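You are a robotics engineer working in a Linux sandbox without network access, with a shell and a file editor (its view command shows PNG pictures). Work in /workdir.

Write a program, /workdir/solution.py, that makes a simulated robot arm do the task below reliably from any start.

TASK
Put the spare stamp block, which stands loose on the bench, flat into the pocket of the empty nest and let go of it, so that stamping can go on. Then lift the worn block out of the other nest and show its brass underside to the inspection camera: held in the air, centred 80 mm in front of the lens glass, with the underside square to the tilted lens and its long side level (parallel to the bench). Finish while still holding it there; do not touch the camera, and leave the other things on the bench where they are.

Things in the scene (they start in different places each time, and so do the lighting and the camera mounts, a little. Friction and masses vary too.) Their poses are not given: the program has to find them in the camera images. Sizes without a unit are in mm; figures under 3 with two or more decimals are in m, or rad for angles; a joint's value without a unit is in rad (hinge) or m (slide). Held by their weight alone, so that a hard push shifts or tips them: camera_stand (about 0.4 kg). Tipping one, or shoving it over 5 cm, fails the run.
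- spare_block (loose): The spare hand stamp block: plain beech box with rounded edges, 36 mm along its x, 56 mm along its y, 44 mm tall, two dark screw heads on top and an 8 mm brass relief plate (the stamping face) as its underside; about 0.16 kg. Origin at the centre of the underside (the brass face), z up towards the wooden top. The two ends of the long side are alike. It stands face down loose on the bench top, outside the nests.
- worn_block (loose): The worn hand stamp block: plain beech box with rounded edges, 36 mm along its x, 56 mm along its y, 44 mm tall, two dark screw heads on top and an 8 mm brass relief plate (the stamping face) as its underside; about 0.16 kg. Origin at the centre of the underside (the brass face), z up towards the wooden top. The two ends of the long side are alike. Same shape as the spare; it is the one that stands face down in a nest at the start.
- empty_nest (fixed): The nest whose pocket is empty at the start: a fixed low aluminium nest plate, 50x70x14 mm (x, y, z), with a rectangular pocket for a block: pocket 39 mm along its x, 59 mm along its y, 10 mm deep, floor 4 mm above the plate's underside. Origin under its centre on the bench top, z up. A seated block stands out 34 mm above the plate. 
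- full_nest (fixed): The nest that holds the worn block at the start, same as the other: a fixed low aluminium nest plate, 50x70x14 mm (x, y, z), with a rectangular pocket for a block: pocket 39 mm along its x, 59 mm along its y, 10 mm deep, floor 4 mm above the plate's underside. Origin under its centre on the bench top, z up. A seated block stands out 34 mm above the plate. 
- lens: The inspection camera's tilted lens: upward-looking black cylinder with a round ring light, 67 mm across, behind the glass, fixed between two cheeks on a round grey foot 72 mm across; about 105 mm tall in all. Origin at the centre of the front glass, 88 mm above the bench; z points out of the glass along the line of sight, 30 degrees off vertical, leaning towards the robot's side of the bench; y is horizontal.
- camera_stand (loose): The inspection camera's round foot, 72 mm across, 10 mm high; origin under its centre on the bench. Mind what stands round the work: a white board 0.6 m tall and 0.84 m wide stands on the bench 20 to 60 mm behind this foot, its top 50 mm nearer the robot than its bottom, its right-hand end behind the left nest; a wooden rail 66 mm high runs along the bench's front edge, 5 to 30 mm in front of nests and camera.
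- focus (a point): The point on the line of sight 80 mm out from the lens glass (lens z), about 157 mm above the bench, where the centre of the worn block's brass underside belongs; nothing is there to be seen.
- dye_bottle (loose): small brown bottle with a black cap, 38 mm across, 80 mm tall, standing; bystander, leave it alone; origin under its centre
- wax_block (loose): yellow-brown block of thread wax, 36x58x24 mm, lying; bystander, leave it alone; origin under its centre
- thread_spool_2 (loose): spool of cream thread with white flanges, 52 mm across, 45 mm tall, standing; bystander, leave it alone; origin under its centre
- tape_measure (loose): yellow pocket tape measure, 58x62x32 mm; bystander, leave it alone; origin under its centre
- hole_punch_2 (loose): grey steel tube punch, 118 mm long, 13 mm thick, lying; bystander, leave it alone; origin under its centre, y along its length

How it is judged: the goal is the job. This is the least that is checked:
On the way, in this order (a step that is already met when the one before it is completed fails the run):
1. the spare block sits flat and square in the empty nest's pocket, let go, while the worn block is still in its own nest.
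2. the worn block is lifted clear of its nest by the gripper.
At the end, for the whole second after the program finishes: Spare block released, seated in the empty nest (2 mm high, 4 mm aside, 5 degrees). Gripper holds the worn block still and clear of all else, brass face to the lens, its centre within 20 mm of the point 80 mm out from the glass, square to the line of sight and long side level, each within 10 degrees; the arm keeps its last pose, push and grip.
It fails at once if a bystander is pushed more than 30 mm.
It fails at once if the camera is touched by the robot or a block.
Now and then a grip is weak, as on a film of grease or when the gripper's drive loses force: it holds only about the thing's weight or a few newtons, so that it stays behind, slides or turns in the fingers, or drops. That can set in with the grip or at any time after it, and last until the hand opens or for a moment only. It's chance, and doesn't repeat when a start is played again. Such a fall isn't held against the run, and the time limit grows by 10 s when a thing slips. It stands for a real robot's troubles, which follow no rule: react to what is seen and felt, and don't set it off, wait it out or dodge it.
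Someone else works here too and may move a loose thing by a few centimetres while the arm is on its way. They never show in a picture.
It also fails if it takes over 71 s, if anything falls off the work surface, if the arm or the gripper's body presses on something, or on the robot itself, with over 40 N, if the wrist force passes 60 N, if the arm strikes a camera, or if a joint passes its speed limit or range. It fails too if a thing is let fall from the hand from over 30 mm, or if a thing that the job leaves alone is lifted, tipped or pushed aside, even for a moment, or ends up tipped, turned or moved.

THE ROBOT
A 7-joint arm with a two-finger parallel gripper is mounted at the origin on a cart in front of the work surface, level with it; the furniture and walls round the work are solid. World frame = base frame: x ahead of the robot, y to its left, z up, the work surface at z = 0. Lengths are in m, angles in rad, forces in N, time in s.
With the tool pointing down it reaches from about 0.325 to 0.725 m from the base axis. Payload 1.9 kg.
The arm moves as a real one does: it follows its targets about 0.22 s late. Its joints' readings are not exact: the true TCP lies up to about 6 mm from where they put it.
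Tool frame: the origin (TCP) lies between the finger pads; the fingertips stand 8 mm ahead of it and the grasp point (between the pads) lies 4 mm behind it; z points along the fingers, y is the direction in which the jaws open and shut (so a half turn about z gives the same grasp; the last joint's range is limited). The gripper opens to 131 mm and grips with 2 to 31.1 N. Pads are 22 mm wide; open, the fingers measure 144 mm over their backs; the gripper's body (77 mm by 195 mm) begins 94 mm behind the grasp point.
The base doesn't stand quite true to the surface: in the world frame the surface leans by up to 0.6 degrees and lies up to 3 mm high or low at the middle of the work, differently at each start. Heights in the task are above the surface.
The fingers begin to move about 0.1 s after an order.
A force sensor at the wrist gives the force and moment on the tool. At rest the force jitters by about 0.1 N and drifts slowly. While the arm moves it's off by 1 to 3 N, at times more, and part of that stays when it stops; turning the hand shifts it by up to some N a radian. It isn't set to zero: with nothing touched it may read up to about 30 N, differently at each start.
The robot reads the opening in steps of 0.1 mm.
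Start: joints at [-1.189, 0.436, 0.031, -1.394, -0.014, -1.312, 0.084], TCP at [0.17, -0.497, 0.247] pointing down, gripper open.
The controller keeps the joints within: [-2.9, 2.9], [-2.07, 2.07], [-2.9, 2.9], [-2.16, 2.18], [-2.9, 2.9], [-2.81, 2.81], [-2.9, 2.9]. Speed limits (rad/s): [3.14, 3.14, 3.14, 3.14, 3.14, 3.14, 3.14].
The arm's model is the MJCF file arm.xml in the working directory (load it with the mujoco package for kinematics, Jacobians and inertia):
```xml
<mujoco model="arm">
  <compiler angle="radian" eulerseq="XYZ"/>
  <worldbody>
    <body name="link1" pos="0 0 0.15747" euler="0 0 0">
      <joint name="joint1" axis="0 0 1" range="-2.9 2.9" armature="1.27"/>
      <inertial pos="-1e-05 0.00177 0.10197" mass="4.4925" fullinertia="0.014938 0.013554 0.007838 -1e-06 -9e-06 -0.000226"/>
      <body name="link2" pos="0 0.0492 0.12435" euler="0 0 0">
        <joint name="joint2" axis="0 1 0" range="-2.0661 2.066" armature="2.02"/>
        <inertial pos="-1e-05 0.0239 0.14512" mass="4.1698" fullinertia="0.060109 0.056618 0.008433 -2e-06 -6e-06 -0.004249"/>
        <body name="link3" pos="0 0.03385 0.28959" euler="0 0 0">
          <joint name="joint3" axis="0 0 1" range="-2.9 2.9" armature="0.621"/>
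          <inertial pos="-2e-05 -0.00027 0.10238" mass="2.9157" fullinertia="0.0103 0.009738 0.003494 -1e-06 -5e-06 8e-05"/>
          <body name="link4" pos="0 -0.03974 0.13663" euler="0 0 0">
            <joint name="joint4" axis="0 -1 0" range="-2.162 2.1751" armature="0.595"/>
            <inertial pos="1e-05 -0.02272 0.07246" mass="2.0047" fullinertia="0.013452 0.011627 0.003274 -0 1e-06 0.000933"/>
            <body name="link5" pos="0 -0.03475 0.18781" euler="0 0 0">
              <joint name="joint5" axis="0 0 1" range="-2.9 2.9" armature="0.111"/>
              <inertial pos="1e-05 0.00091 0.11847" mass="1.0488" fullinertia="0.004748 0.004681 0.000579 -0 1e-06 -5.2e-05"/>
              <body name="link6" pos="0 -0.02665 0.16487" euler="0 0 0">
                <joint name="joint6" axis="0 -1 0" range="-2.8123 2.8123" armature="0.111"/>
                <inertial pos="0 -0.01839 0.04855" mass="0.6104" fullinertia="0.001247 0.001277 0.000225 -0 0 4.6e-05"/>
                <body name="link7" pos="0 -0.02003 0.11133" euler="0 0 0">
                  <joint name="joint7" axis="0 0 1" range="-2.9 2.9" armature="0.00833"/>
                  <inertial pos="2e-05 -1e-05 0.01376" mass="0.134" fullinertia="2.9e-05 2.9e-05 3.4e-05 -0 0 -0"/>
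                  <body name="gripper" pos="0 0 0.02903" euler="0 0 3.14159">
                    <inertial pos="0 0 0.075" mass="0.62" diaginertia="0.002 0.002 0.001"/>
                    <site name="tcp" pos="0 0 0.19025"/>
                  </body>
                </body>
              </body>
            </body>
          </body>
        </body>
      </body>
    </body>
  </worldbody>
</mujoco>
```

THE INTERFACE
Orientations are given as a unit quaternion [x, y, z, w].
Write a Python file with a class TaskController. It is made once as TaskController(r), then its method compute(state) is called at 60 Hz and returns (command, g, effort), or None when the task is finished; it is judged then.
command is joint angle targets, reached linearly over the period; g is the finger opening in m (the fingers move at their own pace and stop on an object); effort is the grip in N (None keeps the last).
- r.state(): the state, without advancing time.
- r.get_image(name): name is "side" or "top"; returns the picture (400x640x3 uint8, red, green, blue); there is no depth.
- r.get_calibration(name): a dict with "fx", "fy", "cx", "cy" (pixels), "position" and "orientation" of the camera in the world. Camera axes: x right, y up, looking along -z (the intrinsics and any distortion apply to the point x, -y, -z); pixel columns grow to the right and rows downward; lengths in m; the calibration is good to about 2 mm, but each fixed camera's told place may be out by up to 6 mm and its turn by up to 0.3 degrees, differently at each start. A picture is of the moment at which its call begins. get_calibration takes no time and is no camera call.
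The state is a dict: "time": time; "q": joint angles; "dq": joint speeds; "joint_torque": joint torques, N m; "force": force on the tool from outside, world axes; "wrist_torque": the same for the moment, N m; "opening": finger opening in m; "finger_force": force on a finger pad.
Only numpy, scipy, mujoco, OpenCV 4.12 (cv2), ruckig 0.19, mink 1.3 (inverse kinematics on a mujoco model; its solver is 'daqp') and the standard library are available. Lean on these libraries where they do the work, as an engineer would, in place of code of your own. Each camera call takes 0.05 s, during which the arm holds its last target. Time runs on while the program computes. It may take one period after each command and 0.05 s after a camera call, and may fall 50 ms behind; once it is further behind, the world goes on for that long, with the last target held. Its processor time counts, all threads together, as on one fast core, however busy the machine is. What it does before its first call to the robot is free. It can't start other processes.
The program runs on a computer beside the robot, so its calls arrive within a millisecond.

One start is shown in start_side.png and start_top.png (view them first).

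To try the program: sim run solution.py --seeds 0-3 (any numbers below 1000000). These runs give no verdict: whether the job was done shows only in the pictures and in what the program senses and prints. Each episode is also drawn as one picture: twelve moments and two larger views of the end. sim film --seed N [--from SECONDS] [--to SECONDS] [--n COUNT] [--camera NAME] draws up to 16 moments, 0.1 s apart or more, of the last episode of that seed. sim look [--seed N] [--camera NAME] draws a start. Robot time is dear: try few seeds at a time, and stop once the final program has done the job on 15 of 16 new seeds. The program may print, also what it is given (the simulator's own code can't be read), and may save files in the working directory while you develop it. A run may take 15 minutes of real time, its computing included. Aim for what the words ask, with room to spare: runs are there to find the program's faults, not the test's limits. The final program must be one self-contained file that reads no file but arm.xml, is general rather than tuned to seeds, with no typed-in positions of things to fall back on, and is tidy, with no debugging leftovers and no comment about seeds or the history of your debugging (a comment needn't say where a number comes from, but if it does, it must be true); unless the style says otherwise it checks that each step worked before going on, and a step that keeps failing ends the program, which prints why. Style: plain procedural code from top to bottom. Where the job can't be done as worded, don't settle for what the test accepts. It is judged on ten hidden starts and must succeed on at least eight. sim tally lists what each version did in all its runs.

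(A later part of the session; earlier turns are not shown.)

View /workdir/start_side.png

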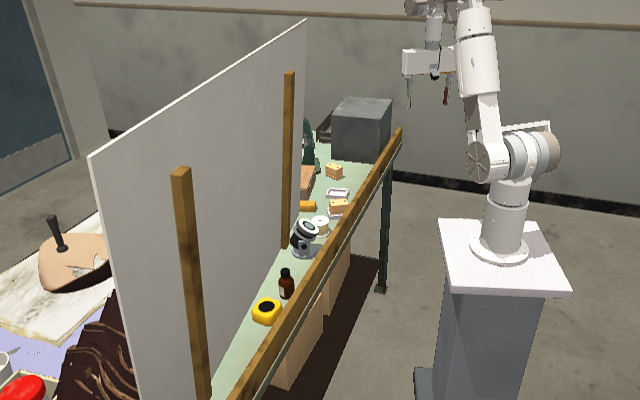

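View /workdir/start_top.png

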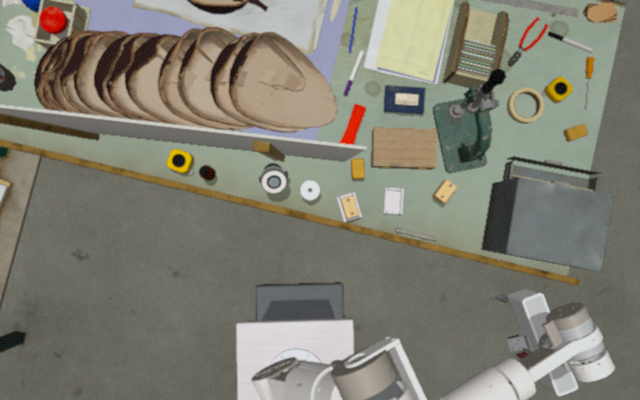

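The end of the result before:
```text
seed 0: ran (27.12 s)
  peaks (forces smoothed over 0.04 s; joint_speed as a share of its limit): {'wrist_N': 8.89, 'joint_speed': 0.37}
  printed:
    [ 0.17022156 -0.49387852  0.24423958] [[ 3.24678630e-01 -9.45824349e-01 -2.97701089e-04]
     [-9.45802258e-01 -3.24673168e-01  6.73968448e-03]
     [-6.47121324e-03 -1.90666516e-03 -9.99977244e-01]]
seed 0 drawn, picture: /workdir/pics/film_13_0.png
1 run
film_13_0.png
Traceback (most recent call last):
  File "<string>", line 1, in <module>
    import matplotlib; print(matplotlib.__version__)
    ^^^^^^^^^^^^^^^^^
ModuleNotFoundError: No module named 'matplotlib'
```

View /workdir/pics/film_13_0.png

View /workdir/a.png

View /workdir/b.png

```bash
cd /workdir; cat > v2.py <<'E'
import pickle,numpy as np
np.set_printoptions(precision=2,suppress=True,linewidth=200)
L,I=pickle.load(open('log/exp1.pkl','rb'))
for l in L[::10]: print('%.2f'%l['time'],l['pc']*1e3,(l['p']-l['pc'])*1e3,l['force']-L[0]['force'],(l['wrist_torque']-L[0]['wrist_torque'])*100,'%.1f %.1f'%(l['opening']*1e3,l['finger_force']))
E
python v2.py
```

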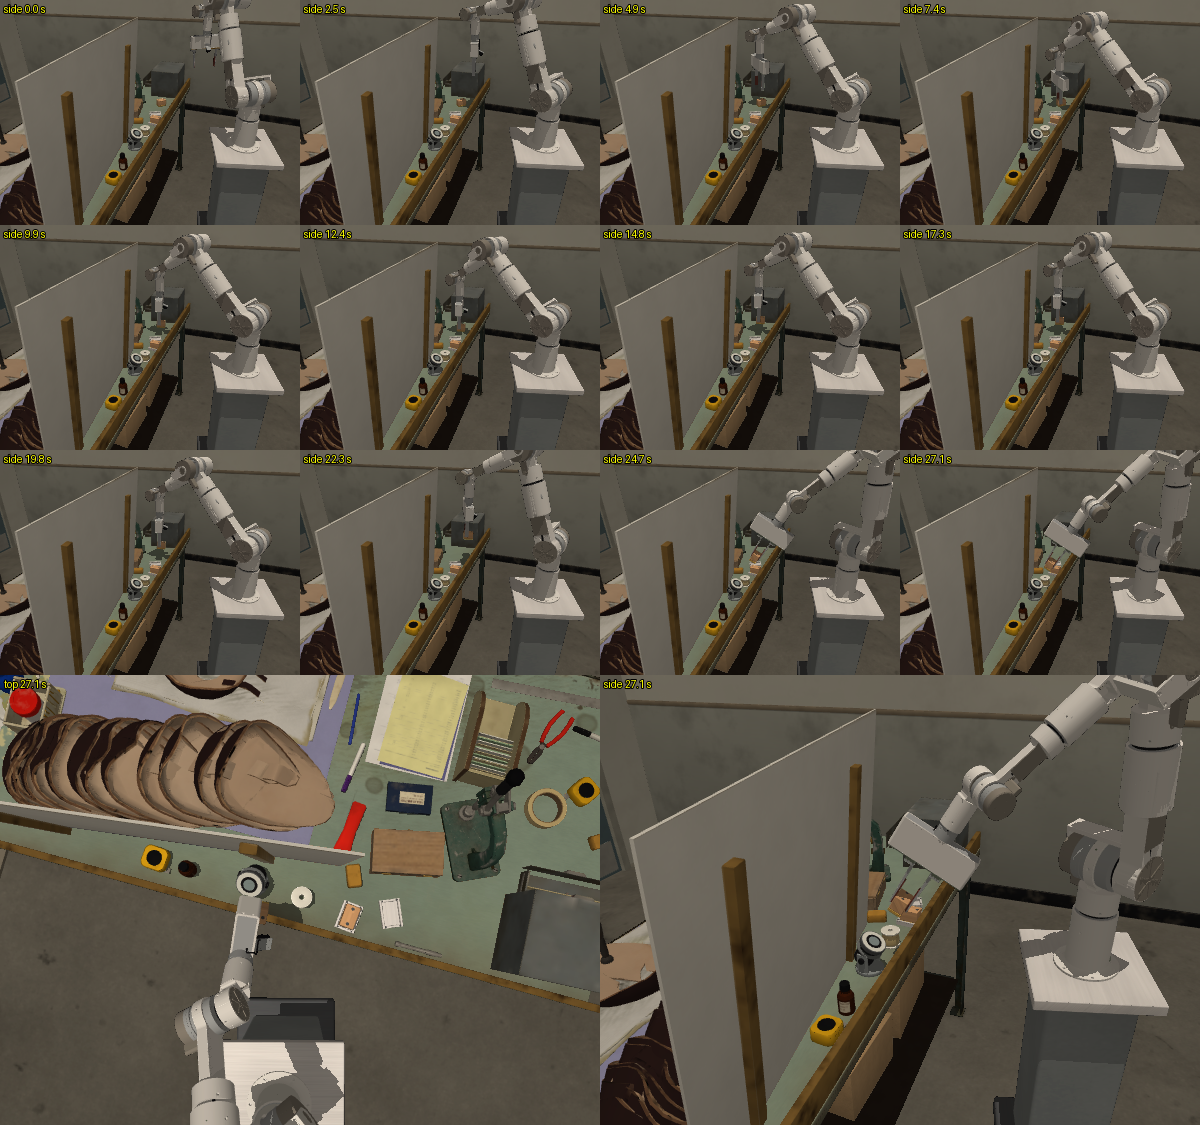

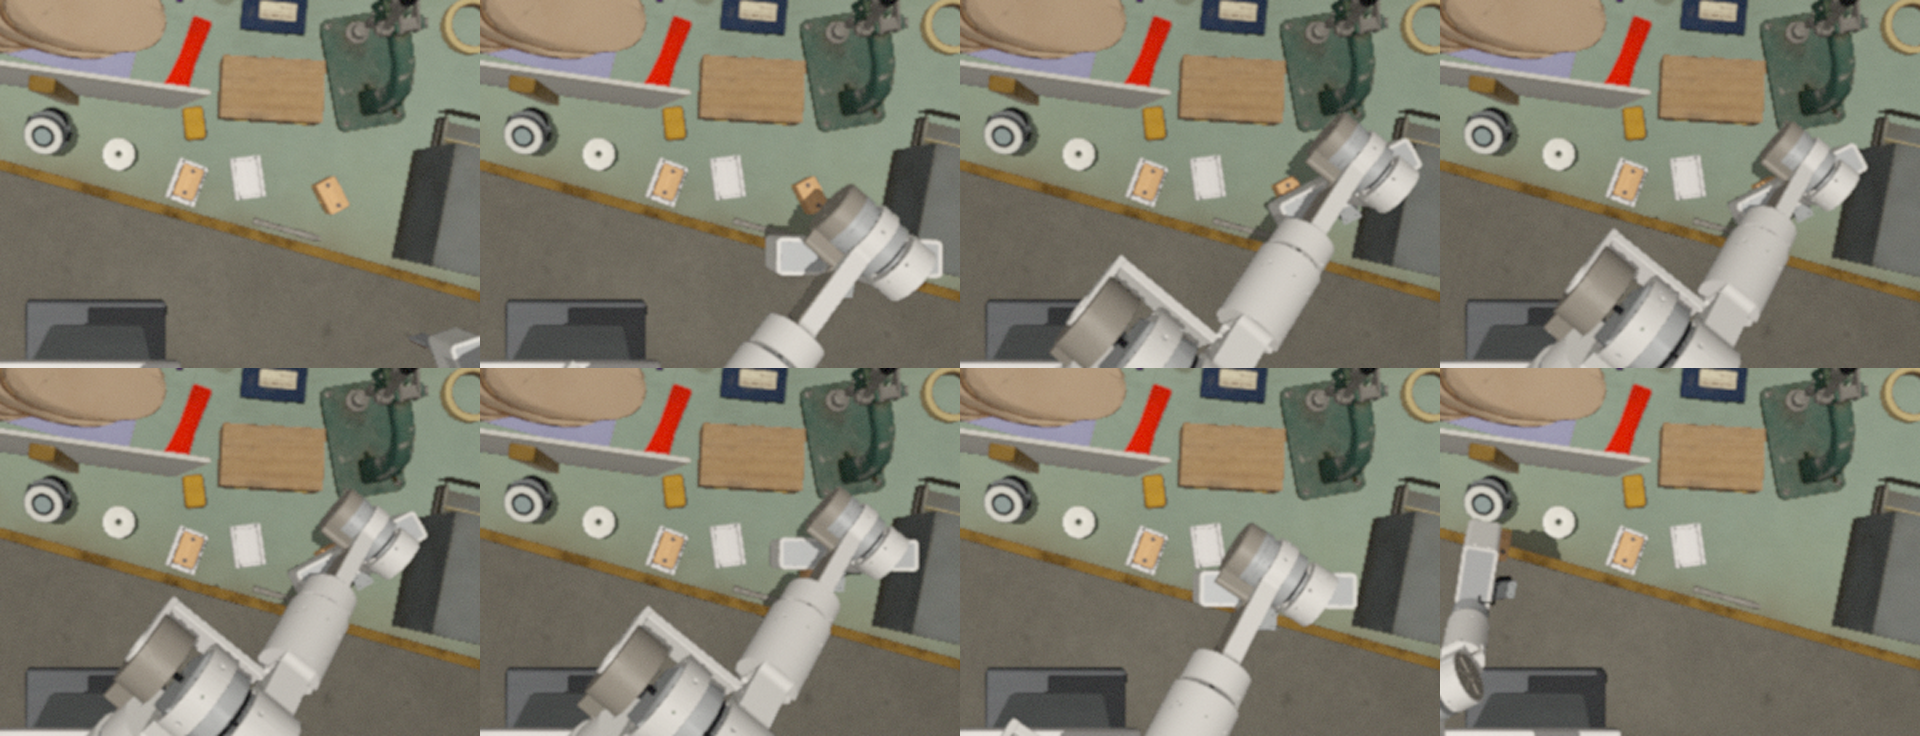

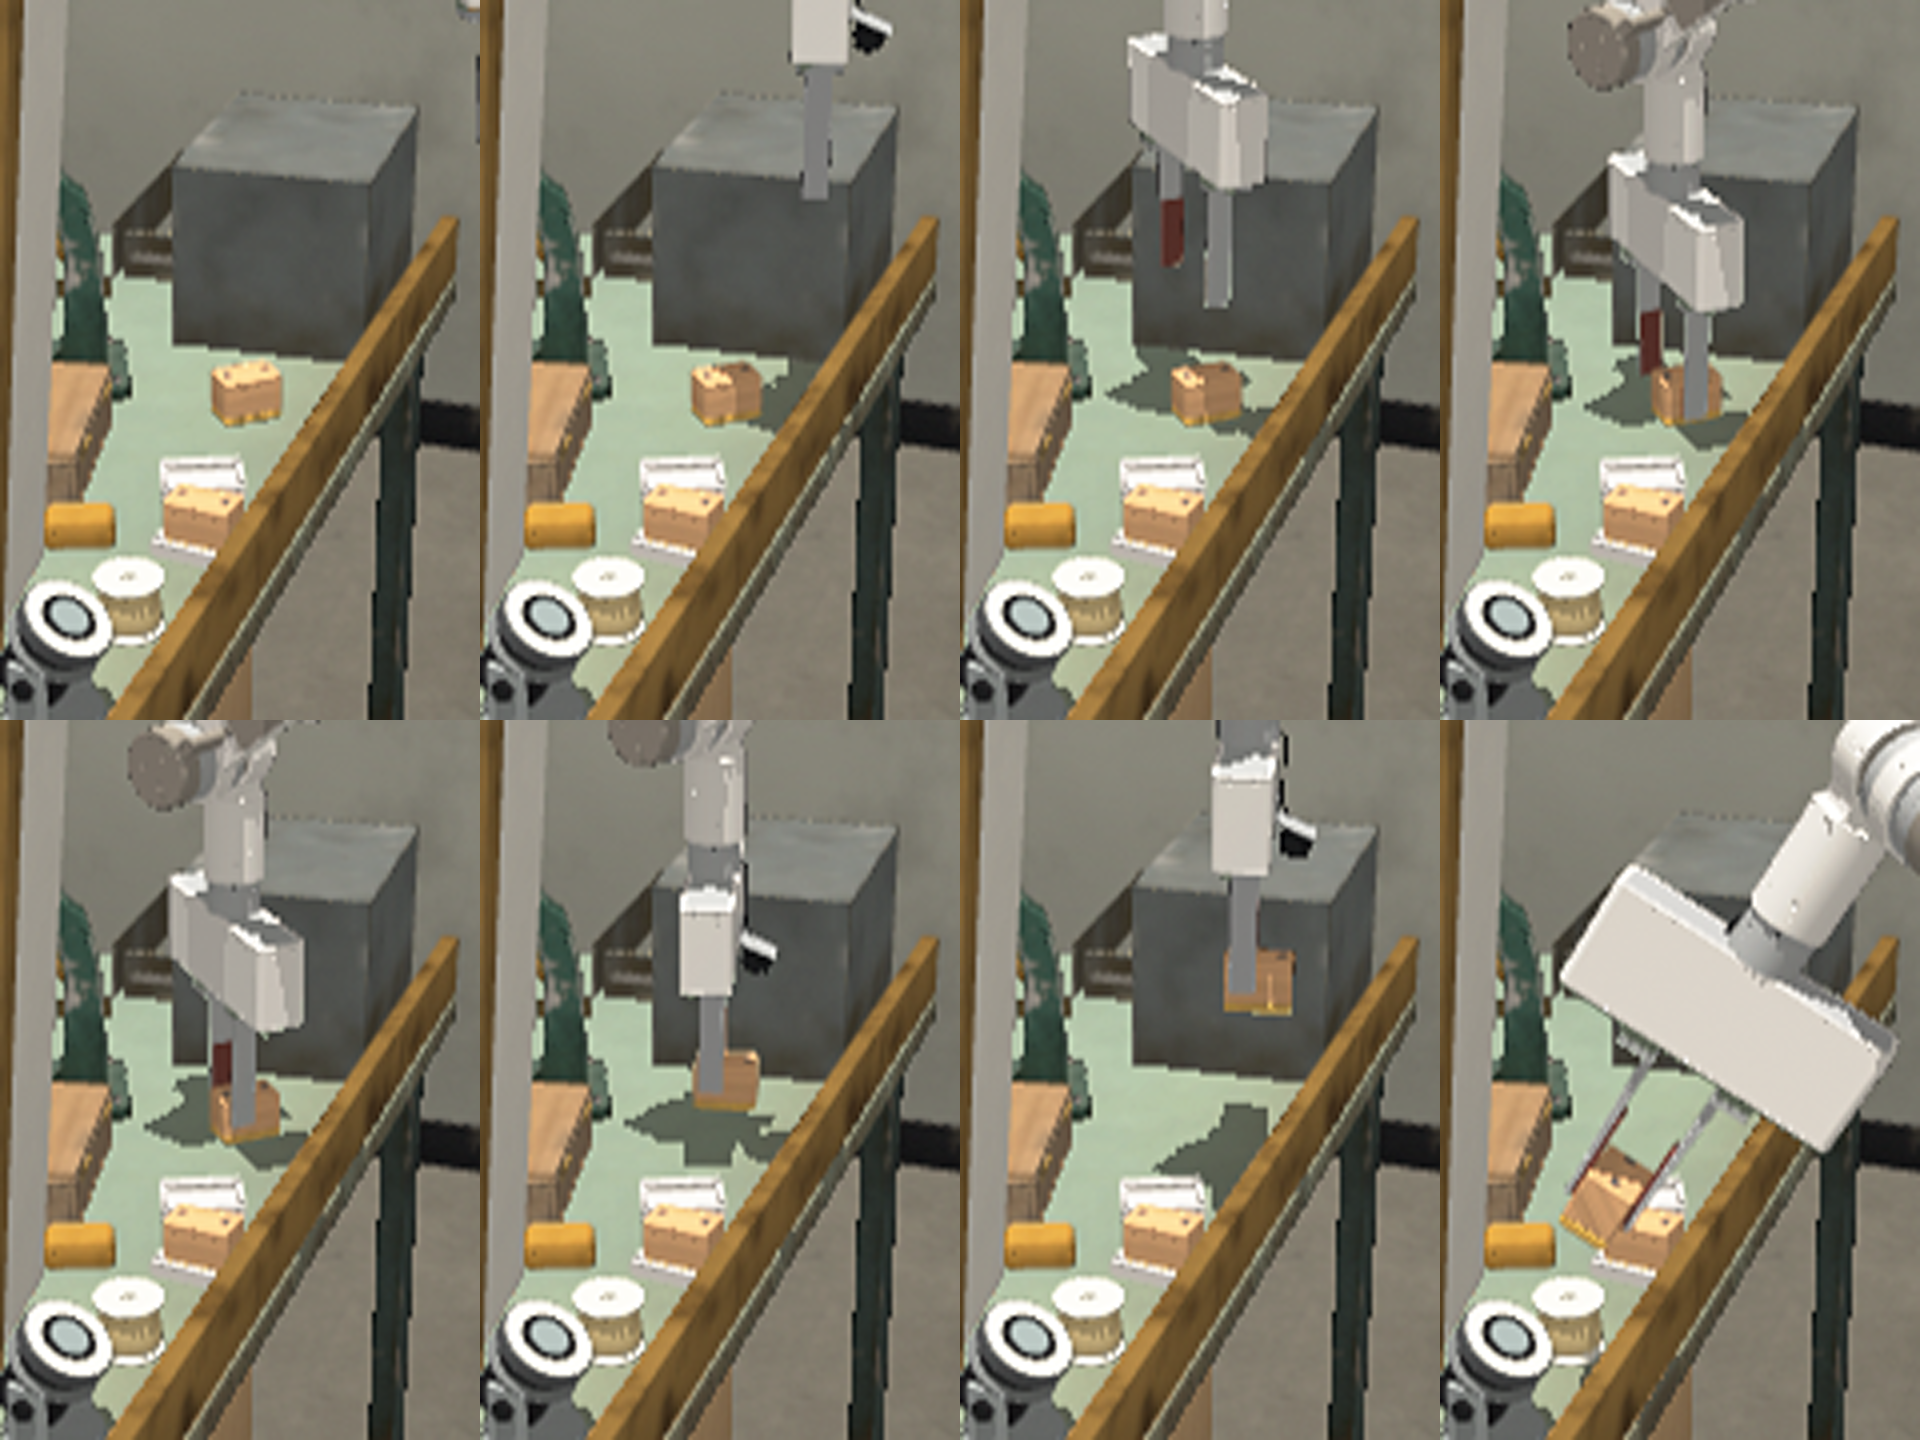

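```text
0.00 [ 170.22 -493.88  244.24] [-0. -0. -0.] [0. 0. 0.] [0. 0. 0.] 131.3 0.0
0.27 [ 173.08 -491.86  244.33] [-3.32 -1.57  0.07] [-0.13 -0.22 -0.14] [0.03 1.18 0.03] 123.9 0.0
0.43 [ 186.68 -482.27  244.74] [-14.46  -9.54  -0.55] [-0.53 -0.38  0.41] [ 0.06  3.05 -0.31] 93.8 0.0
0.60 [ 213.23 -463.54  245.54] [-30.2  -21.01  -1.64] [-1.81 -0.26 -0.1 ] [-2.63  3.58 -0.37] 90.1 0.0
0.77 [ 249.38 -438.04  246.64] [-43.96 -31.07  -1.85] [-3.81 -0.86  2.05] [-4.59  4.92 -1.66] 90.0 0.0
0.93 [ 288.55 -410.4   247.83] [-50.16 -36.05  -1.83] [-2.19 -0.81 -2.01] [-7.54  5.15 -2.65] 90.0 0.0
1.10 [ 323.24 -385.93  248.88] [-47.06 -34.16  -1.6 ] [-2.35 -0.45 -0.5 ] [-10.61   4.77  -3.42] 90.0 0.0
1.27 [ 347.32 -368.94  249.62] [-35.8  -25.59  -1.68] [-3.81 -0.31 -0.42] [-12.92   3.01  -5.68] 90.0 0.0
1.43 [ 358.38 -361.15  249.95] [-19.79 -13.84  -0.52] [-2.79 -2.3  -0.64] [-15.87   1.37  -6.74] 90.0 0.0
1.60 [ 360. -360.  250.] [-6.27 -3.73 -0.21] [-3.57 -0.49  0.26] [-16.26  -0.    -7.82] 90.0 0.0
1.77 [ 360. -360.  250.] [-1.5  -0.67 -0.05] [-3.99 -1.06 -0.53] [-19.22   1.77  -7.83] 90.0 0.0
1.93 [ 360. -360.  250.] [-0.61 -0.29 -0.04] [-3.69 -1.7  -0.03] [-19.01   2.1   -8.71] 90.0 0.0
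2.10 [ 360. -360.  250.] [-0.28 -0.16 -0.03] [-3.96 -1.73 -0.1 ] [-19.52   1.85  -8.23] 90.0 0.0
2.27 [ 360. -360.  250.] [-0.13 -0.07 -0.02] [-4.02 -1.7  -0.09] [-19.35   1.84  -7.96] 90.0 0.0
2.53 [ 360.06 -360.04  249.92] [-0.1   0.02  0.07] [-4.25 -1.68 -0.12] [-19.16   2.12  -7.88] 90.0 0.0
2.70 [ 363.83 -362.34  244.71] [-3.78  2.27  5.19] [-4.03 -1.4  -0.37] [-19.74   2.75  -8.44] 90.0 0.0
2.87 [ 376.51 -370.06  227.23] [-13.37   8.05  18.94] [-4.18 -2.21  0.53] [-18.77   3.    -7.82] 90.0 0.0
3.03 [ 396.73 -382.38  199.33] [-23.43  14.15  32.78] [-3.76 -2.82  2.2 ] [-18.9    1.97  -8.72] 90.0 0.0
3.20 [ 418.96 -395.92  168.67] [-28.19  17.11  39.12] [-4.85 -3.16  0.03] [-20.95   0.87  -9.47] 90.0 0.0
3.37 [ 436.67 -406.71  144.24] [-25.14  15.46  33.83] [-4.42 -4.13 -0.26] [-23.91  -1.68 -10.26] 90.0 0.0
3.53 [ 445.6  -412.15  131.93] [-15.85  10.08  19.29] [-3.04 -3.21 -2.  ] [-25.21  -4.37 -10.87] 90.0 0.0
3.70 [ 447. -413.  130.] [-5.98  4.29  4.3 ] [-4.29 -4.03  0.06] [-26.49  -6.03 -11.05] 90.0 0.0
3.87 [ 447. -413.  130.] [-1.36  1.27  0.43] [-4.06 -3.43 -0.21] [-26.04  -4.3  -11.27] 90.0 0.0
4.03 [ 447. -413.  130.] [-0.28  0.2   0.46] [-4.76 -3.22  0.18] [-24.77  -4.52 -11.41] 90.0 0.0
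4.20 [ 447. -413.  130.] [-0.04  0.01  0.31] [-4.43 -3.35  0.12] [-24.33  -4.31 -11.93] 90.0 0.0
4.37 [ 447. -413.  130.] [-0.02 -0.02  0.15] [-4.49 -3.27 -0.16] [-24.64  -4.51 -11.47] 90.0 0.0
4.63 [ 447.   -412.99  129.93] [-0.02 -0.03  0.1 ] [-4.4  -3.24 -0.04] [-24.38  -4.33 -11.46] 90.0 0.0
4.80 [ 447.   -412.65  125.42] [ 0.09 -0.48  4.54] [-4.52 -3.41 -0.21] [-24.74  -4.42 -11.09] 90.0 0.0
4.97 [ 447.   -411.48  110.27] [ 0.6  -1.87 16.75] [-4.16 -3.52  0.63] [-25.59  -4.52 -11.22] 90.0 0.0
5.13 [ 447.   -409.62   86.09] [ 0.33 -2.56 28.37] [-5.74 -3.94 -1.11] [-25.06  -4.6  -11.79] 90.0 0.0
5.30 [ 447.   -407.58   59.51] [ 0.18 -2.81 33.6 ] [-3.64 -4.24 -0.32] [-24.83  -5.01 -11.82] 90.0 0.0
5.47 [ 447.   -405.95   38.35] [ 0.04 -2.33 29.45] [-5.11 -3.8   0.05] [-24.63  -4.28 -11.5 ] 90.0 0.0
5.63 [ 447.   -405.13   27.67] [-0.18 -1.18 17.71] [-5.4  -2.92 -0.17] [-24.42  -5.03 -11.1 ] 90.0 0.0
5.80 [ 447. -405.   26.] [-0.09 -0.33  6.11] [-3.97 -3.6  -0.01] [-25.02  -4.45 -11.75] 90.0 0.0
5.97 [ 447. -405.   26.] [ 0.19 -0.2   1.71] [-3.95 -3.65  0.47] [-24.9   -5.02 -11.57] 90.0 0.0
6.13 [ 447. -405.   26.] [ 0.18 -0.25  0.71] [-4.57 -3.46 -0.02] [-24.91  -4.   -11.4 ] 90.0 0.0
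6.30 [ 447. -405.   26.] [ 0.1  -0.13  0.3 ] [-4.51 -3.58 -0.02] [-25.05  -4.77 -11.33] 90.0 0.0
6.57 [ 447. -405.   26.] [ 0.03 -0.05  0.07] [-4.43 -3.61 -0.1 ] [-24.61  -4.72 -11.52] 90.0 0.0
6.73 [ 447. -405.   26.] [ 0.01 -0.02  0.02] [-4.26 -3.46  0.18] [-24.7   -4.55 -11.66] 70.1 0.0
6.90 [ 447. -405.   26.] [-0.17  0.37 -0.13] [-5.06 -3.91  0.72] [-20.12   3.58 -11.68] 36.0 30.7
7.07 [ 447. -405.   26.] [-0.04  0.15 -0.12] [-4.54 -3.47  0.06] [-22.56  -1.36 -11.51] 36.0 30.7
7.23 [ 447. -405.   26.] [-0.04  0.15 -0.12] [-4.5  -3.34  0.21] [-21.09  -0.61 -11.34] 36.0 30.7
7.40 [ 447. -405.   26.] [-0.04  0.15 -0.12] [-4.54 -3.5   0.25] [-21.56  -0.79 -12.19] 36.0 30.7
7.57 [ 447. -405.   26.] [-0.04  0.15 -0.13] [-4.5  -3.46  0.25] [-21.05  -0.95 -11.23] 36.0 30.7
7.83 [ 447.   -405.     26.04] [-0.04  0.16 -0.16] [-4.6  -3.44  0.32] [-21.7   -1.07 -11.65] 36.0 30.7
8.00 [ 447.   -405.     28.43] [-0.04  0.13 -2.55] [-4.69 -3.49  0.18] [-22.8   -0.08 -10.56] 36.0 30.6
8.17 [ 447.   -405.     35.83] [-1.06  1.32 -9.9 ] [-5.31 -3.24 -2.17] [-21.67  -4.79 -10.8 ] 36.0 30.6
8.33 [ 447.   -405.     46.17] [ -1.17   1.16 -14.48] [-4.18 -4.8  -1.53] [-24.87  -5.24  -9.94] 36.0 30.6
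8.50 [ 447.   -405.     55.18] [ -1.07   1.18 -14.38] [-4.44 -2.48 -2.14] [-21.65  -3.68  -9.55] 36.0 30.6
8.67 [ 447.   -405.     59.55] [-0.8  1.1 -9.5] [-3.95 -3.06 -3.02] [-20.47  -2.53  -8.44] 36.0 30.6
8.83 [ 447. -405.   60.] [-0.77  1.02 -4.15] [-4.15 -1.66 -2.65] [-19.12  -1.97  -8.78] 36.0 30.6
9.00 [ 447. -405.   60.] [-0.58  0.75 -1.8 ] [-4.08 -2.21 -1.75] [-19.81   0.42  -8.19] 36.0 30.6
9.17 [ 447. -405.   60.] [-0.23  0.4  -0.7 ] [-3.92 -1.84 -2.23] [-19.26  -0.54  -8.45] 36.0 30.6
9.33 [ 447. -405.   60.] [-0.03  0.26 -0.28] [-3.82 -1.67 -2.18] [-18.57  -0.6   -8.22] 36.0 30.6
9.60 [ 447.   -405.     58.71] [0.02 0.1  1.23] [-3.77 -1.83 -1.96] [-19.41  -0.41  -8.17] 36.0 30.6
9.77 [ 447.   -405.     49.25] [ 0.4  -0.23 10.58] [-4.27 -1.32 -1.83] [-16.93   2.63  -8.47] 36.0 30.6
9.93 [ 447.   -405.     38.48] [ 0.57 -0.36 14.21] [-4.63 -1.11 -2.54] [-18.93  -0.29  -8.08] 36.0 30.6
10.10 [ 447. -405.   36.] [-0.07  0.18  5.95] [-3.42 -1.71 -2.28] [-18.48  -1.01  -7.99] 36.0 30.6
10.27 [ 447. -405.   36.] [-0.03  0.11  1.34] [-4.26 -1.78 -2.42] [-19.28  -0.61  -8.04] 36.0 30.6
10.43 [ 447. -405.   36.] [ 0.18 -0.04  0.53] [-3.79 -1.78 -2.07] [-18.46  -1.16  -8.18] 36.0 30.6
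10.60 [ 447. -405.   36.] [ 0.08 -0.08  0.25] [-3.69 -1.7  -1.83] [-19.13  -0.83  -8.13] 36.0 30.6
10.77 [ 447.   -405.     35.33] [ 0.03 -0.05  0.77] [-4.02 -1.68 -1.85] [-18.75   0.08  -7.68] 36.0 30.6
10.93 [ 447. -405.   34.] [ 0.07 -0.06  1.61] [-3.77 -1.98 -2.16] [-19.03  -0.37  -8.02] 36.0 30.6
11.10 [ 447.   -405.     32.67] [0.01 0.02 1.71] [-3.9  -2.12 -2.2 ] [-18.97  -0.42  -8.32] 36.0 30.6
11.27 [ 447.   -405.     31.33] [-0.01 -0.01  1.76] [-4.14 -1.75 -1.98] [-18.62  -0.24  -8.43] 36.0 30.6
11.43 [ 447. -405.   30.] [ 0.   -0.01  1.78] [-3.91 -1.78 -2.46] [-19.28  -1.02  -8.47] 36.0 30.6
11.60 [ 447.   -405.     28.67] [ 0.01 -0.01  1.8 ] [-4.1  -1.68 -2.04] [-18.27  -0.72  -8.05] 36.0 30.6
11.77 [ 447.   -405.     27.33] [0.04 0.02 1.79] [-3.95 -2.02 -1.97] [-18.11  -0.42  -8.33] 36.0 30.6
11.93 [ 447. -405.   26.] [0.03 0.02 1.78] [-3.35 -1.98 -2.03] [-18.02  -0.62  -8.64] 36.0 30.6
12.10 [ 447.   -405.     24.67] [0.03 0.02 1.79] [-3.88 -1.8  -2.32] [-18.82  -1.21  -7.76] 36.0 30.6
12.27 [ 447.   -405.     23.33] [ 0.19 -0.06  2.57] [-4.17 -1.09  1.47] [ 4.06 15.24 -9.82] 36.0 30.7
12.43 [ 447.   -405.     23.07] [ 0.35 -0.42  2.78] [-4.99  0.19  6.9 ] [36.4  36.14 -9.44] 36.0 30.7
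12.60 [ 447.   -405.     23.07] [ 0.43 -0.59  2.76] [-4.72  0.41  8.4 ] [45.99 40.7  -9.6 ] 36.0 30.7
12.77 [ 447.   -405.     23.07] [ 0.45 -0.65  2.76] [-4.93  0.34  8.6 ] [ 47.52  41.4  -10.17] 36.0 30.7
12.93 [ 447.   -405.     23.07] [ 0.47 -0.64  2.76] [-5.11  0.57  8.59] [47.74 42.01 -9.67] 36.0 30.7
13.10 [ 447.   -405.     23.07] [ 0.46 -0.65  2.76] [-4.97  0.49  8.46] [48.4  41.97 -8.44] 36.0 30.7
13.27 [ 447.   -405.     23.07] [ 0.46 -0.65  2.76] [-4.99  0.51  8.61] [48.54 41.82 -9.47] 36.0 30.7
13.43 [ 447.   -405.     25.09] [ 0.46 -0.65  0.73] [-5.13  0.54  8.71] [48.33 42.01 -9.32] 36.0 30.7
13.60 [ 447.   -405.     38.74] [  0.44  -0.62 -12.86] [-4.01 -1.06  3.84] [ 4.59 15.15 -9.72] 36.0 30.7
13.77 [ 447.   -405.     60.27] [ -1.97   1.71 -28.25] [-4.73 -1.57 -1.57] [-14.7    1.65  -8.26] 36.0 30.6
13.93 [ 447.   -405.     76.33] [  0.09  -0.17 -22.95] [-4.86 -2.31 -1.89] [-19.04  -1.35  -8.15] 36.0 30.6
14.10 [ 447. -405.   80.] [ 0.3  -0.48 -9.3 ] [-4.32 -1.24 -0.58] [-19.58  -0.63  -7.54] 36.0 30.6
14.27 [ 447.35 -405.     80.  ] [-0.39 -0.13 -2.33] [-4.15 -2.2  -2.05] [-19.32   0.17  -8.45] 36.0 30.6
14.43 [ 449.1 -405.    80. ] [-2.17 -0.03 -0.9 ] [-3.93 -1.83 -2.55] [-19.3   -0.37  -8.43] 36.0 30.6
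14.60 [ 452. -405.   80.] [-3.8  -0.66  0.46] [-4.1  -1.5  -2.01] [-19.77   0.68  -8.29] 36.0 30.6
14.77 [ 454.9 -405.    80. ] [-3.9  -0.21  0.32] [-3.89 -1.46 -1.73] [-18.33  -0.02  -7.88] 36.0 30.6
14.93 [ 456.65 -405.     80.  ] [-2.71 -0.02  0.05] [-3.94 -1.91 -2.27] [-18.13  -0.59  -7.6 ] 36.0 30.6
15.10 [ 457. -405.   80.] [-1.02  0.09 -0.06] [-3.99 -1.36 -1.75] [-18.48  -0.47  -7.97] 36.0 30.6
15.27 [ 457. -405.   80.] [-0.24  0.07 -0.04] [-3.98 -1.81 -2.01] [-18.5   -0.31  -8.32] 36.0 30.6
15.43 [ 457. -405.   80.] [-0.05  0.04 -0.01] [-4.07 -1.74 -2.05] [-18.89   0.03  -8.04] 36.0 30.6
15.60 [ 457.   -404.91   80.  ] [-0.01 -0.08  0.01] [-4.08 -2.08 -1.95] [-19.65  -0.03  -8.14] 36.0 30.6
15.77 [ 457.   -403.78   80.  ] [ 0.04 -1.16  0.01] [-3.96 -1.93 -1.94] [-19.66  -0.31  -8.74] 36.0 30.6
15.93 [ 457.   -401.24   80.  ] [ 0.11 -2.94 -0.32] [-3.81 -1.74 -2.2 ] [-19.28  -0.31  -7.89] 36.0 30.6
16.10 [ 457.   -398.17   80.  ] [-0.03 -3.74 -0.42] [-3.53 -1.75 -1.98] [-20.39  -1.37  -7.95] 36.0 30.6
16.27 [ 457.   -395.87   80.  ] [ 0.08 -3.23 -0.07] [-3.8  -2.2  -2.03] [-18.35  -0.49  -8.  ] 36.0 30.6
16.43 [ 457.   -395.03   80.  ] [ 0.11 -1.66  0.06] [-4.38 -2.37 -2.02] [-18.47  -0.62  -8.13] 36.0 30.6
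16.60 [ 457. -395.   80.] [ 0.07 -0.44  0.05] [-3.91 -1.85 -2.01] [-18.8   -0.78  -8.54] 36.0 30.6
16.77 [ 457. -395.   80.] [ 0.   -0.13 -0.  ] [-4.02 -1.81 -2.15] [-19.15  -0.53  -7.87] 36.0 30.6
16.93 [ 457. -395.   80.] [ 0.   -0.05 -0.01] [-3.74 -1.78 -2.05] [-19.4   -0.55  -8.02] 36.0 30.6
17.10 [ 456.42 -395.     80.  ] [ 0.58 -0.02 -0.01] [-3.74 -1.62 -2.05] [-19.48  -1.09  -8.1 ] 36.0 30.6
17.27 [ 454.38 -395.     80.  ] [ 2.33  0.2  -0.03] [-3.88 -1.8  -2.07] [-19.64  -1.2   -8.19] 36.0 30.6
17.43 [ 451.38 -395.     80.  ] [ 4.05  0.55 -0.  ] [-3.95 -1.96 -2.64] [-18.64  -1.82  -7.98] 36.0 30.6
17.60 [ 448.63 -395.     80.  ] [3.86 0.2  0.05] [-3.95 -1.56 -2.82] [-18.71  -0.21  -7.7 ] 36.0 30.6
17.77 [ 447.19 -395.     80.  ] [ 2.43 -0.01  0.09] [-4.26 -1.63 -2.32] [-18.14  -0.26  -7.67] 36.0 30.6
17.93 [ 447. -395.   80.] [ 0.83 -0.06  0.09] [-3.9  -1.41 -1.83] [-18.28  -0.92  -8.33] 36.0 30.6
18.10 [ 447. -395.   80.] [ 0.22 -0.02  0.03] [-3.78 -1.76 -2.05] [-18.4   -0.93  -8.39] 36.0 30.6
18.27 [ 447. -395.   80.] [ 0.07  0.01 -0.01] [-3.8  -1.6  -2.14] [-18.87  -0.88  -8.78] 36.0 30.6
18.43 [ 447.   -395.19   80.  ] [ 0.03  0.19 -0.01] [-3.85 -1.71 -1.99] [-19.32  -1.3   -8.37] 36.0 30.6
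18.60 [ 447.   -396.63   80.  ] [-0.04  1.55 -0.01] [-4.03 -1.56 -1.89] [-18.69  -1.39  -8.27] 36.0 30.6
18.77 [ 447.   -399.38   80.  ] [0.01 3.14 0.51] [-4.08 -1.82 -1.81] [-17.91  -0.85  -8.3 ] 36.0 30.6
18.93 [ 447.   -402.38   80.  ] [0.   3.82 0.28] [-3.63 -1.39 -2.48] [-18.56  -0.94  -8.23] 36.0 30.6
19.10 [ 447.   -404.42   80.  ] [-0.04  2.99  0.03] [-3.88 -1.82 -1.98] [-18.51  -1.03  -8.45] 36.0 30.6
19.27 [ 447. -405.   80.] [-0.07  1.34 -0.07] [-4.32 -1.58 -2.22] [-19.27  -0.67  -8.2 ] 36.0 30.6
19.43 [ 447. -405.   80.] [-0.03  0.35 -0.05] [-4.06 -1.53 -2.07] [-18.45  -0.82  -8.33] 36.0 30.6
19.60 [ 447. -405.   80.] [0.03 0.12 0.01] [-3.78 -1.52 -2.11] [-18.15  -0.6   -8.73] 36.0 30.6
19.77 [ 446.93 -404.83   80.19] [ 0.1  -0.11 -0.18] [-3.8  -1.54 -2.03] [-18.4   -0.5   -8.17] 36.0 30.6
19.93 [ 444.47 -399.36   86.45] [ 2.54 -5.56 -6.43] [-3.88 -1.5  -2.23] [-18.77  -1.05  -7.78] 36.0 30.6
20.10 [ 437.14 -382.96  105.19] [  6.9  -18.13 -21.09] [-3.33 -3.2  -2.85] [-23.64  -0.82  -8.71] 36.0 30.6
20.27 [ 425.94 -357.96  133.76] [ 12.89 -29.69 -33.58] [-3.65 -3.42 -2.04] [-21.88  -2.21  -7.48] 36.0 30.6
20.43 [ 414.03 -331.33  164.19] [ 15.73 -34.74 -38.04] [-4.56 -1.12 -1.68] [-20.44  -1.73  -8.6 ] 36.0 30.6
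20.60 [ 404.87 -310.87  187.58] [ 14.13 -30.06 -31.37] [-2.5  -1.97 -2.37] [-16.97   0.3   -8.44] 36.0 30.6
20.77 [ 400.54 -301.21  198.62] [  8.81 -17.94 -16.84] [-5.34 -1.43 -2.69] [-14.9    1.58  -8.05] 36.0 30.6
20.93 [ 400. -300.  200.] [ 3.33 -6.26 -3.89] [-4.36 -2.   -2.07] [-15.23   1.21  -7.96] 36.0 30.6
21.10 [ 400. -300.  200.] [ 0.47 -1.74 -1.01] [-3.6  -1.57 -1.85] [-17.23  -0.15  -7.8 ] 36.0 30.6
21.27 [ 400. -300.  200.] [-0.23 -0.69 -0.56] [-3.74 -1.53 -1.9 ] [-18.75  -0.7   -7.56] 36.0 30.6
21.43 [ 400. -300.  200.] [-0.15 -0.23 -0.3 ] [-3.91 -1.62 -2.04] [-17.89  -1.04  -8.05] 36.0 30.6
21.70 [ 400.   -299.77  200.02] [-0.03 -0.25 -0.1 ] [-3.98 -1.68 -2.24] [-18.56  -0.72  -8.15] 36.0 30.6
21.87 [ 400.   -296.16  200.38] [-0.29 -3.41 -0.48] [-3.7  -1.64 -1.59] [-18.51   0.74  -8.41] 36.0 30.6
22.03 [ 400.   -285.7   201.43] [ -0.22 -11.3   -1.34] [-4.25 -1.77 -1.63] [-19.89   0.64  -8.47] 36.0 30.6
22.20 [ 400.   -267.38  203.26] [ -0.11 -21.13  -2.14] [-4.12 -2.05 -2.99] [-18.99   3.27  -8.28] 36.0 30.6
22.37 [ 400.   -242.19  205.78] [  0.07 -30.54  -2.68] [-4.37 -0.88 -2.87] [-16.29   7.81  -7.72] 36.0 30.6
22.53 [ 400.   -212.46  208.75] [  0.19 -37.53  -2.79] [-4.33 -2.55 -2.45] [-13.34  15.51  -7.76] 36.0 30.6
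22.70 [ 400.   -181.37  211.86] [  0.16 -40.7   -2.53] [-4.56 -2.99 -1.21] [-9.44 24.33 -6.7 ] 36.0 30.6
22.87 [ 400.   -152.32  214.77] [ -0.05 -39.3   -2.05] [-2.27 -2.35 -3.55] [-8.63 34.68 -6.21] 36.0 30.6
23.03 [ 400.   -128.35  217.17] [ -0.45 -33.76  -1.37] [-5.12 -4.31 -2.56] [-10.76  44.71  -5.93] 36.0 30.6
23.20 [ 400.   -111.58  218.84] [ -0.53 -24.83  -0.39] [-5.03 -5.03 -2.92] [-14.82  52.45  -5.13] 36.0 30.7
23.37 [ 400.   -102.65  219.74] [ -0.72 -14.79   0.61] [-2.4  -4.89 -2.47] [-18.25  57.89  -4.8 ] 36.0 30.7
23.53 [ 400.   -100.07  219.99] [-0.72 -5.72  1.67] [-2.45 -5.08 -4.09] [-20.55  60.41  -5.86] 36.0 30.7
23.70 [400.16 -99.57 219.92] [-0.62 -1.48  2.6 ] [-3.51 -6.16 -2.77] [-22.73  62.66  -5.84] 36.0 30.7
23.87 [402.54 -93.24 218.73] [-2.55 -6.64  2.28] [-2.68 -6.45 -3.15] [-26.45  62.2   -6.77] 36.0 30.7
24.03 [408.92 -76.21 215.54] [ -7.08 -19.     3.68] [-3.46 -6.55 -3.52] [-27.25  61.4   -8.09] 36.0 30.7
24.20 [419.05 -49.21 210.48] [-11.99 -32.52   5.98] [-2.75 -6.58 -2.83] [-27.57  62.43  -9.14] 36.0 30.7
24.37 [431.25 -16.67 204.38] [-15.16 -41.78   7.41] [-3.84 -6.39 -2.86] [-27.67  61.74  -8.21] 36.0 30.7
24.53 [443.21  15.23 198.39] [-15.52 -43.54   7.68] [-2.95 -7.97 -1.87] [-24.9   61.31  -6.82] 36.0 30.7
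24.70 [452.69  40.5  193.66] [-13.28 -37.9    6.67] [-3.39 -6.38 -3.26] [-23.79  62.03  -6.4 ] 36.0 30.7
24.87 [458.24  55.3  190.88] [ -8.87 -25.24   4.34] [-2.74 -5.76 -3.52] [-22.09  61.09  -5.22] 36.0 30.7
25.03 [459.95  59.87 190.02] [ -4.06 -11.22   1.63] [-2.   -6.23 -4.46] [-22.87  60.57  -5.27] 36.0 30.7
25.20 [460.  60. 190.] [-1.14 -2.45  0.1 ] [-2.34 -6.42 -2.88] [-22.38  62.1   -5.15] 36.0 30.7
25.37 [460.  60. 190.] [-0.02 -0.63  0.14] [-2.7  -6.32 -2.97] [-24.41  61.86  -6.96] 36.0 30.7
25.53 [460.  60. 190.] [ 0.32 -0.23  0.23] [-2.6  -6.39 -3.03] [-25.3   61.43  -6.76] 36.0 30.7
25.70 [460.  60. 190.] [ 0.44 -0.1   0.25] [-2.66 -6.47 -2.93] [-25.07  61.11  -7.01] 36.0 30.7
```

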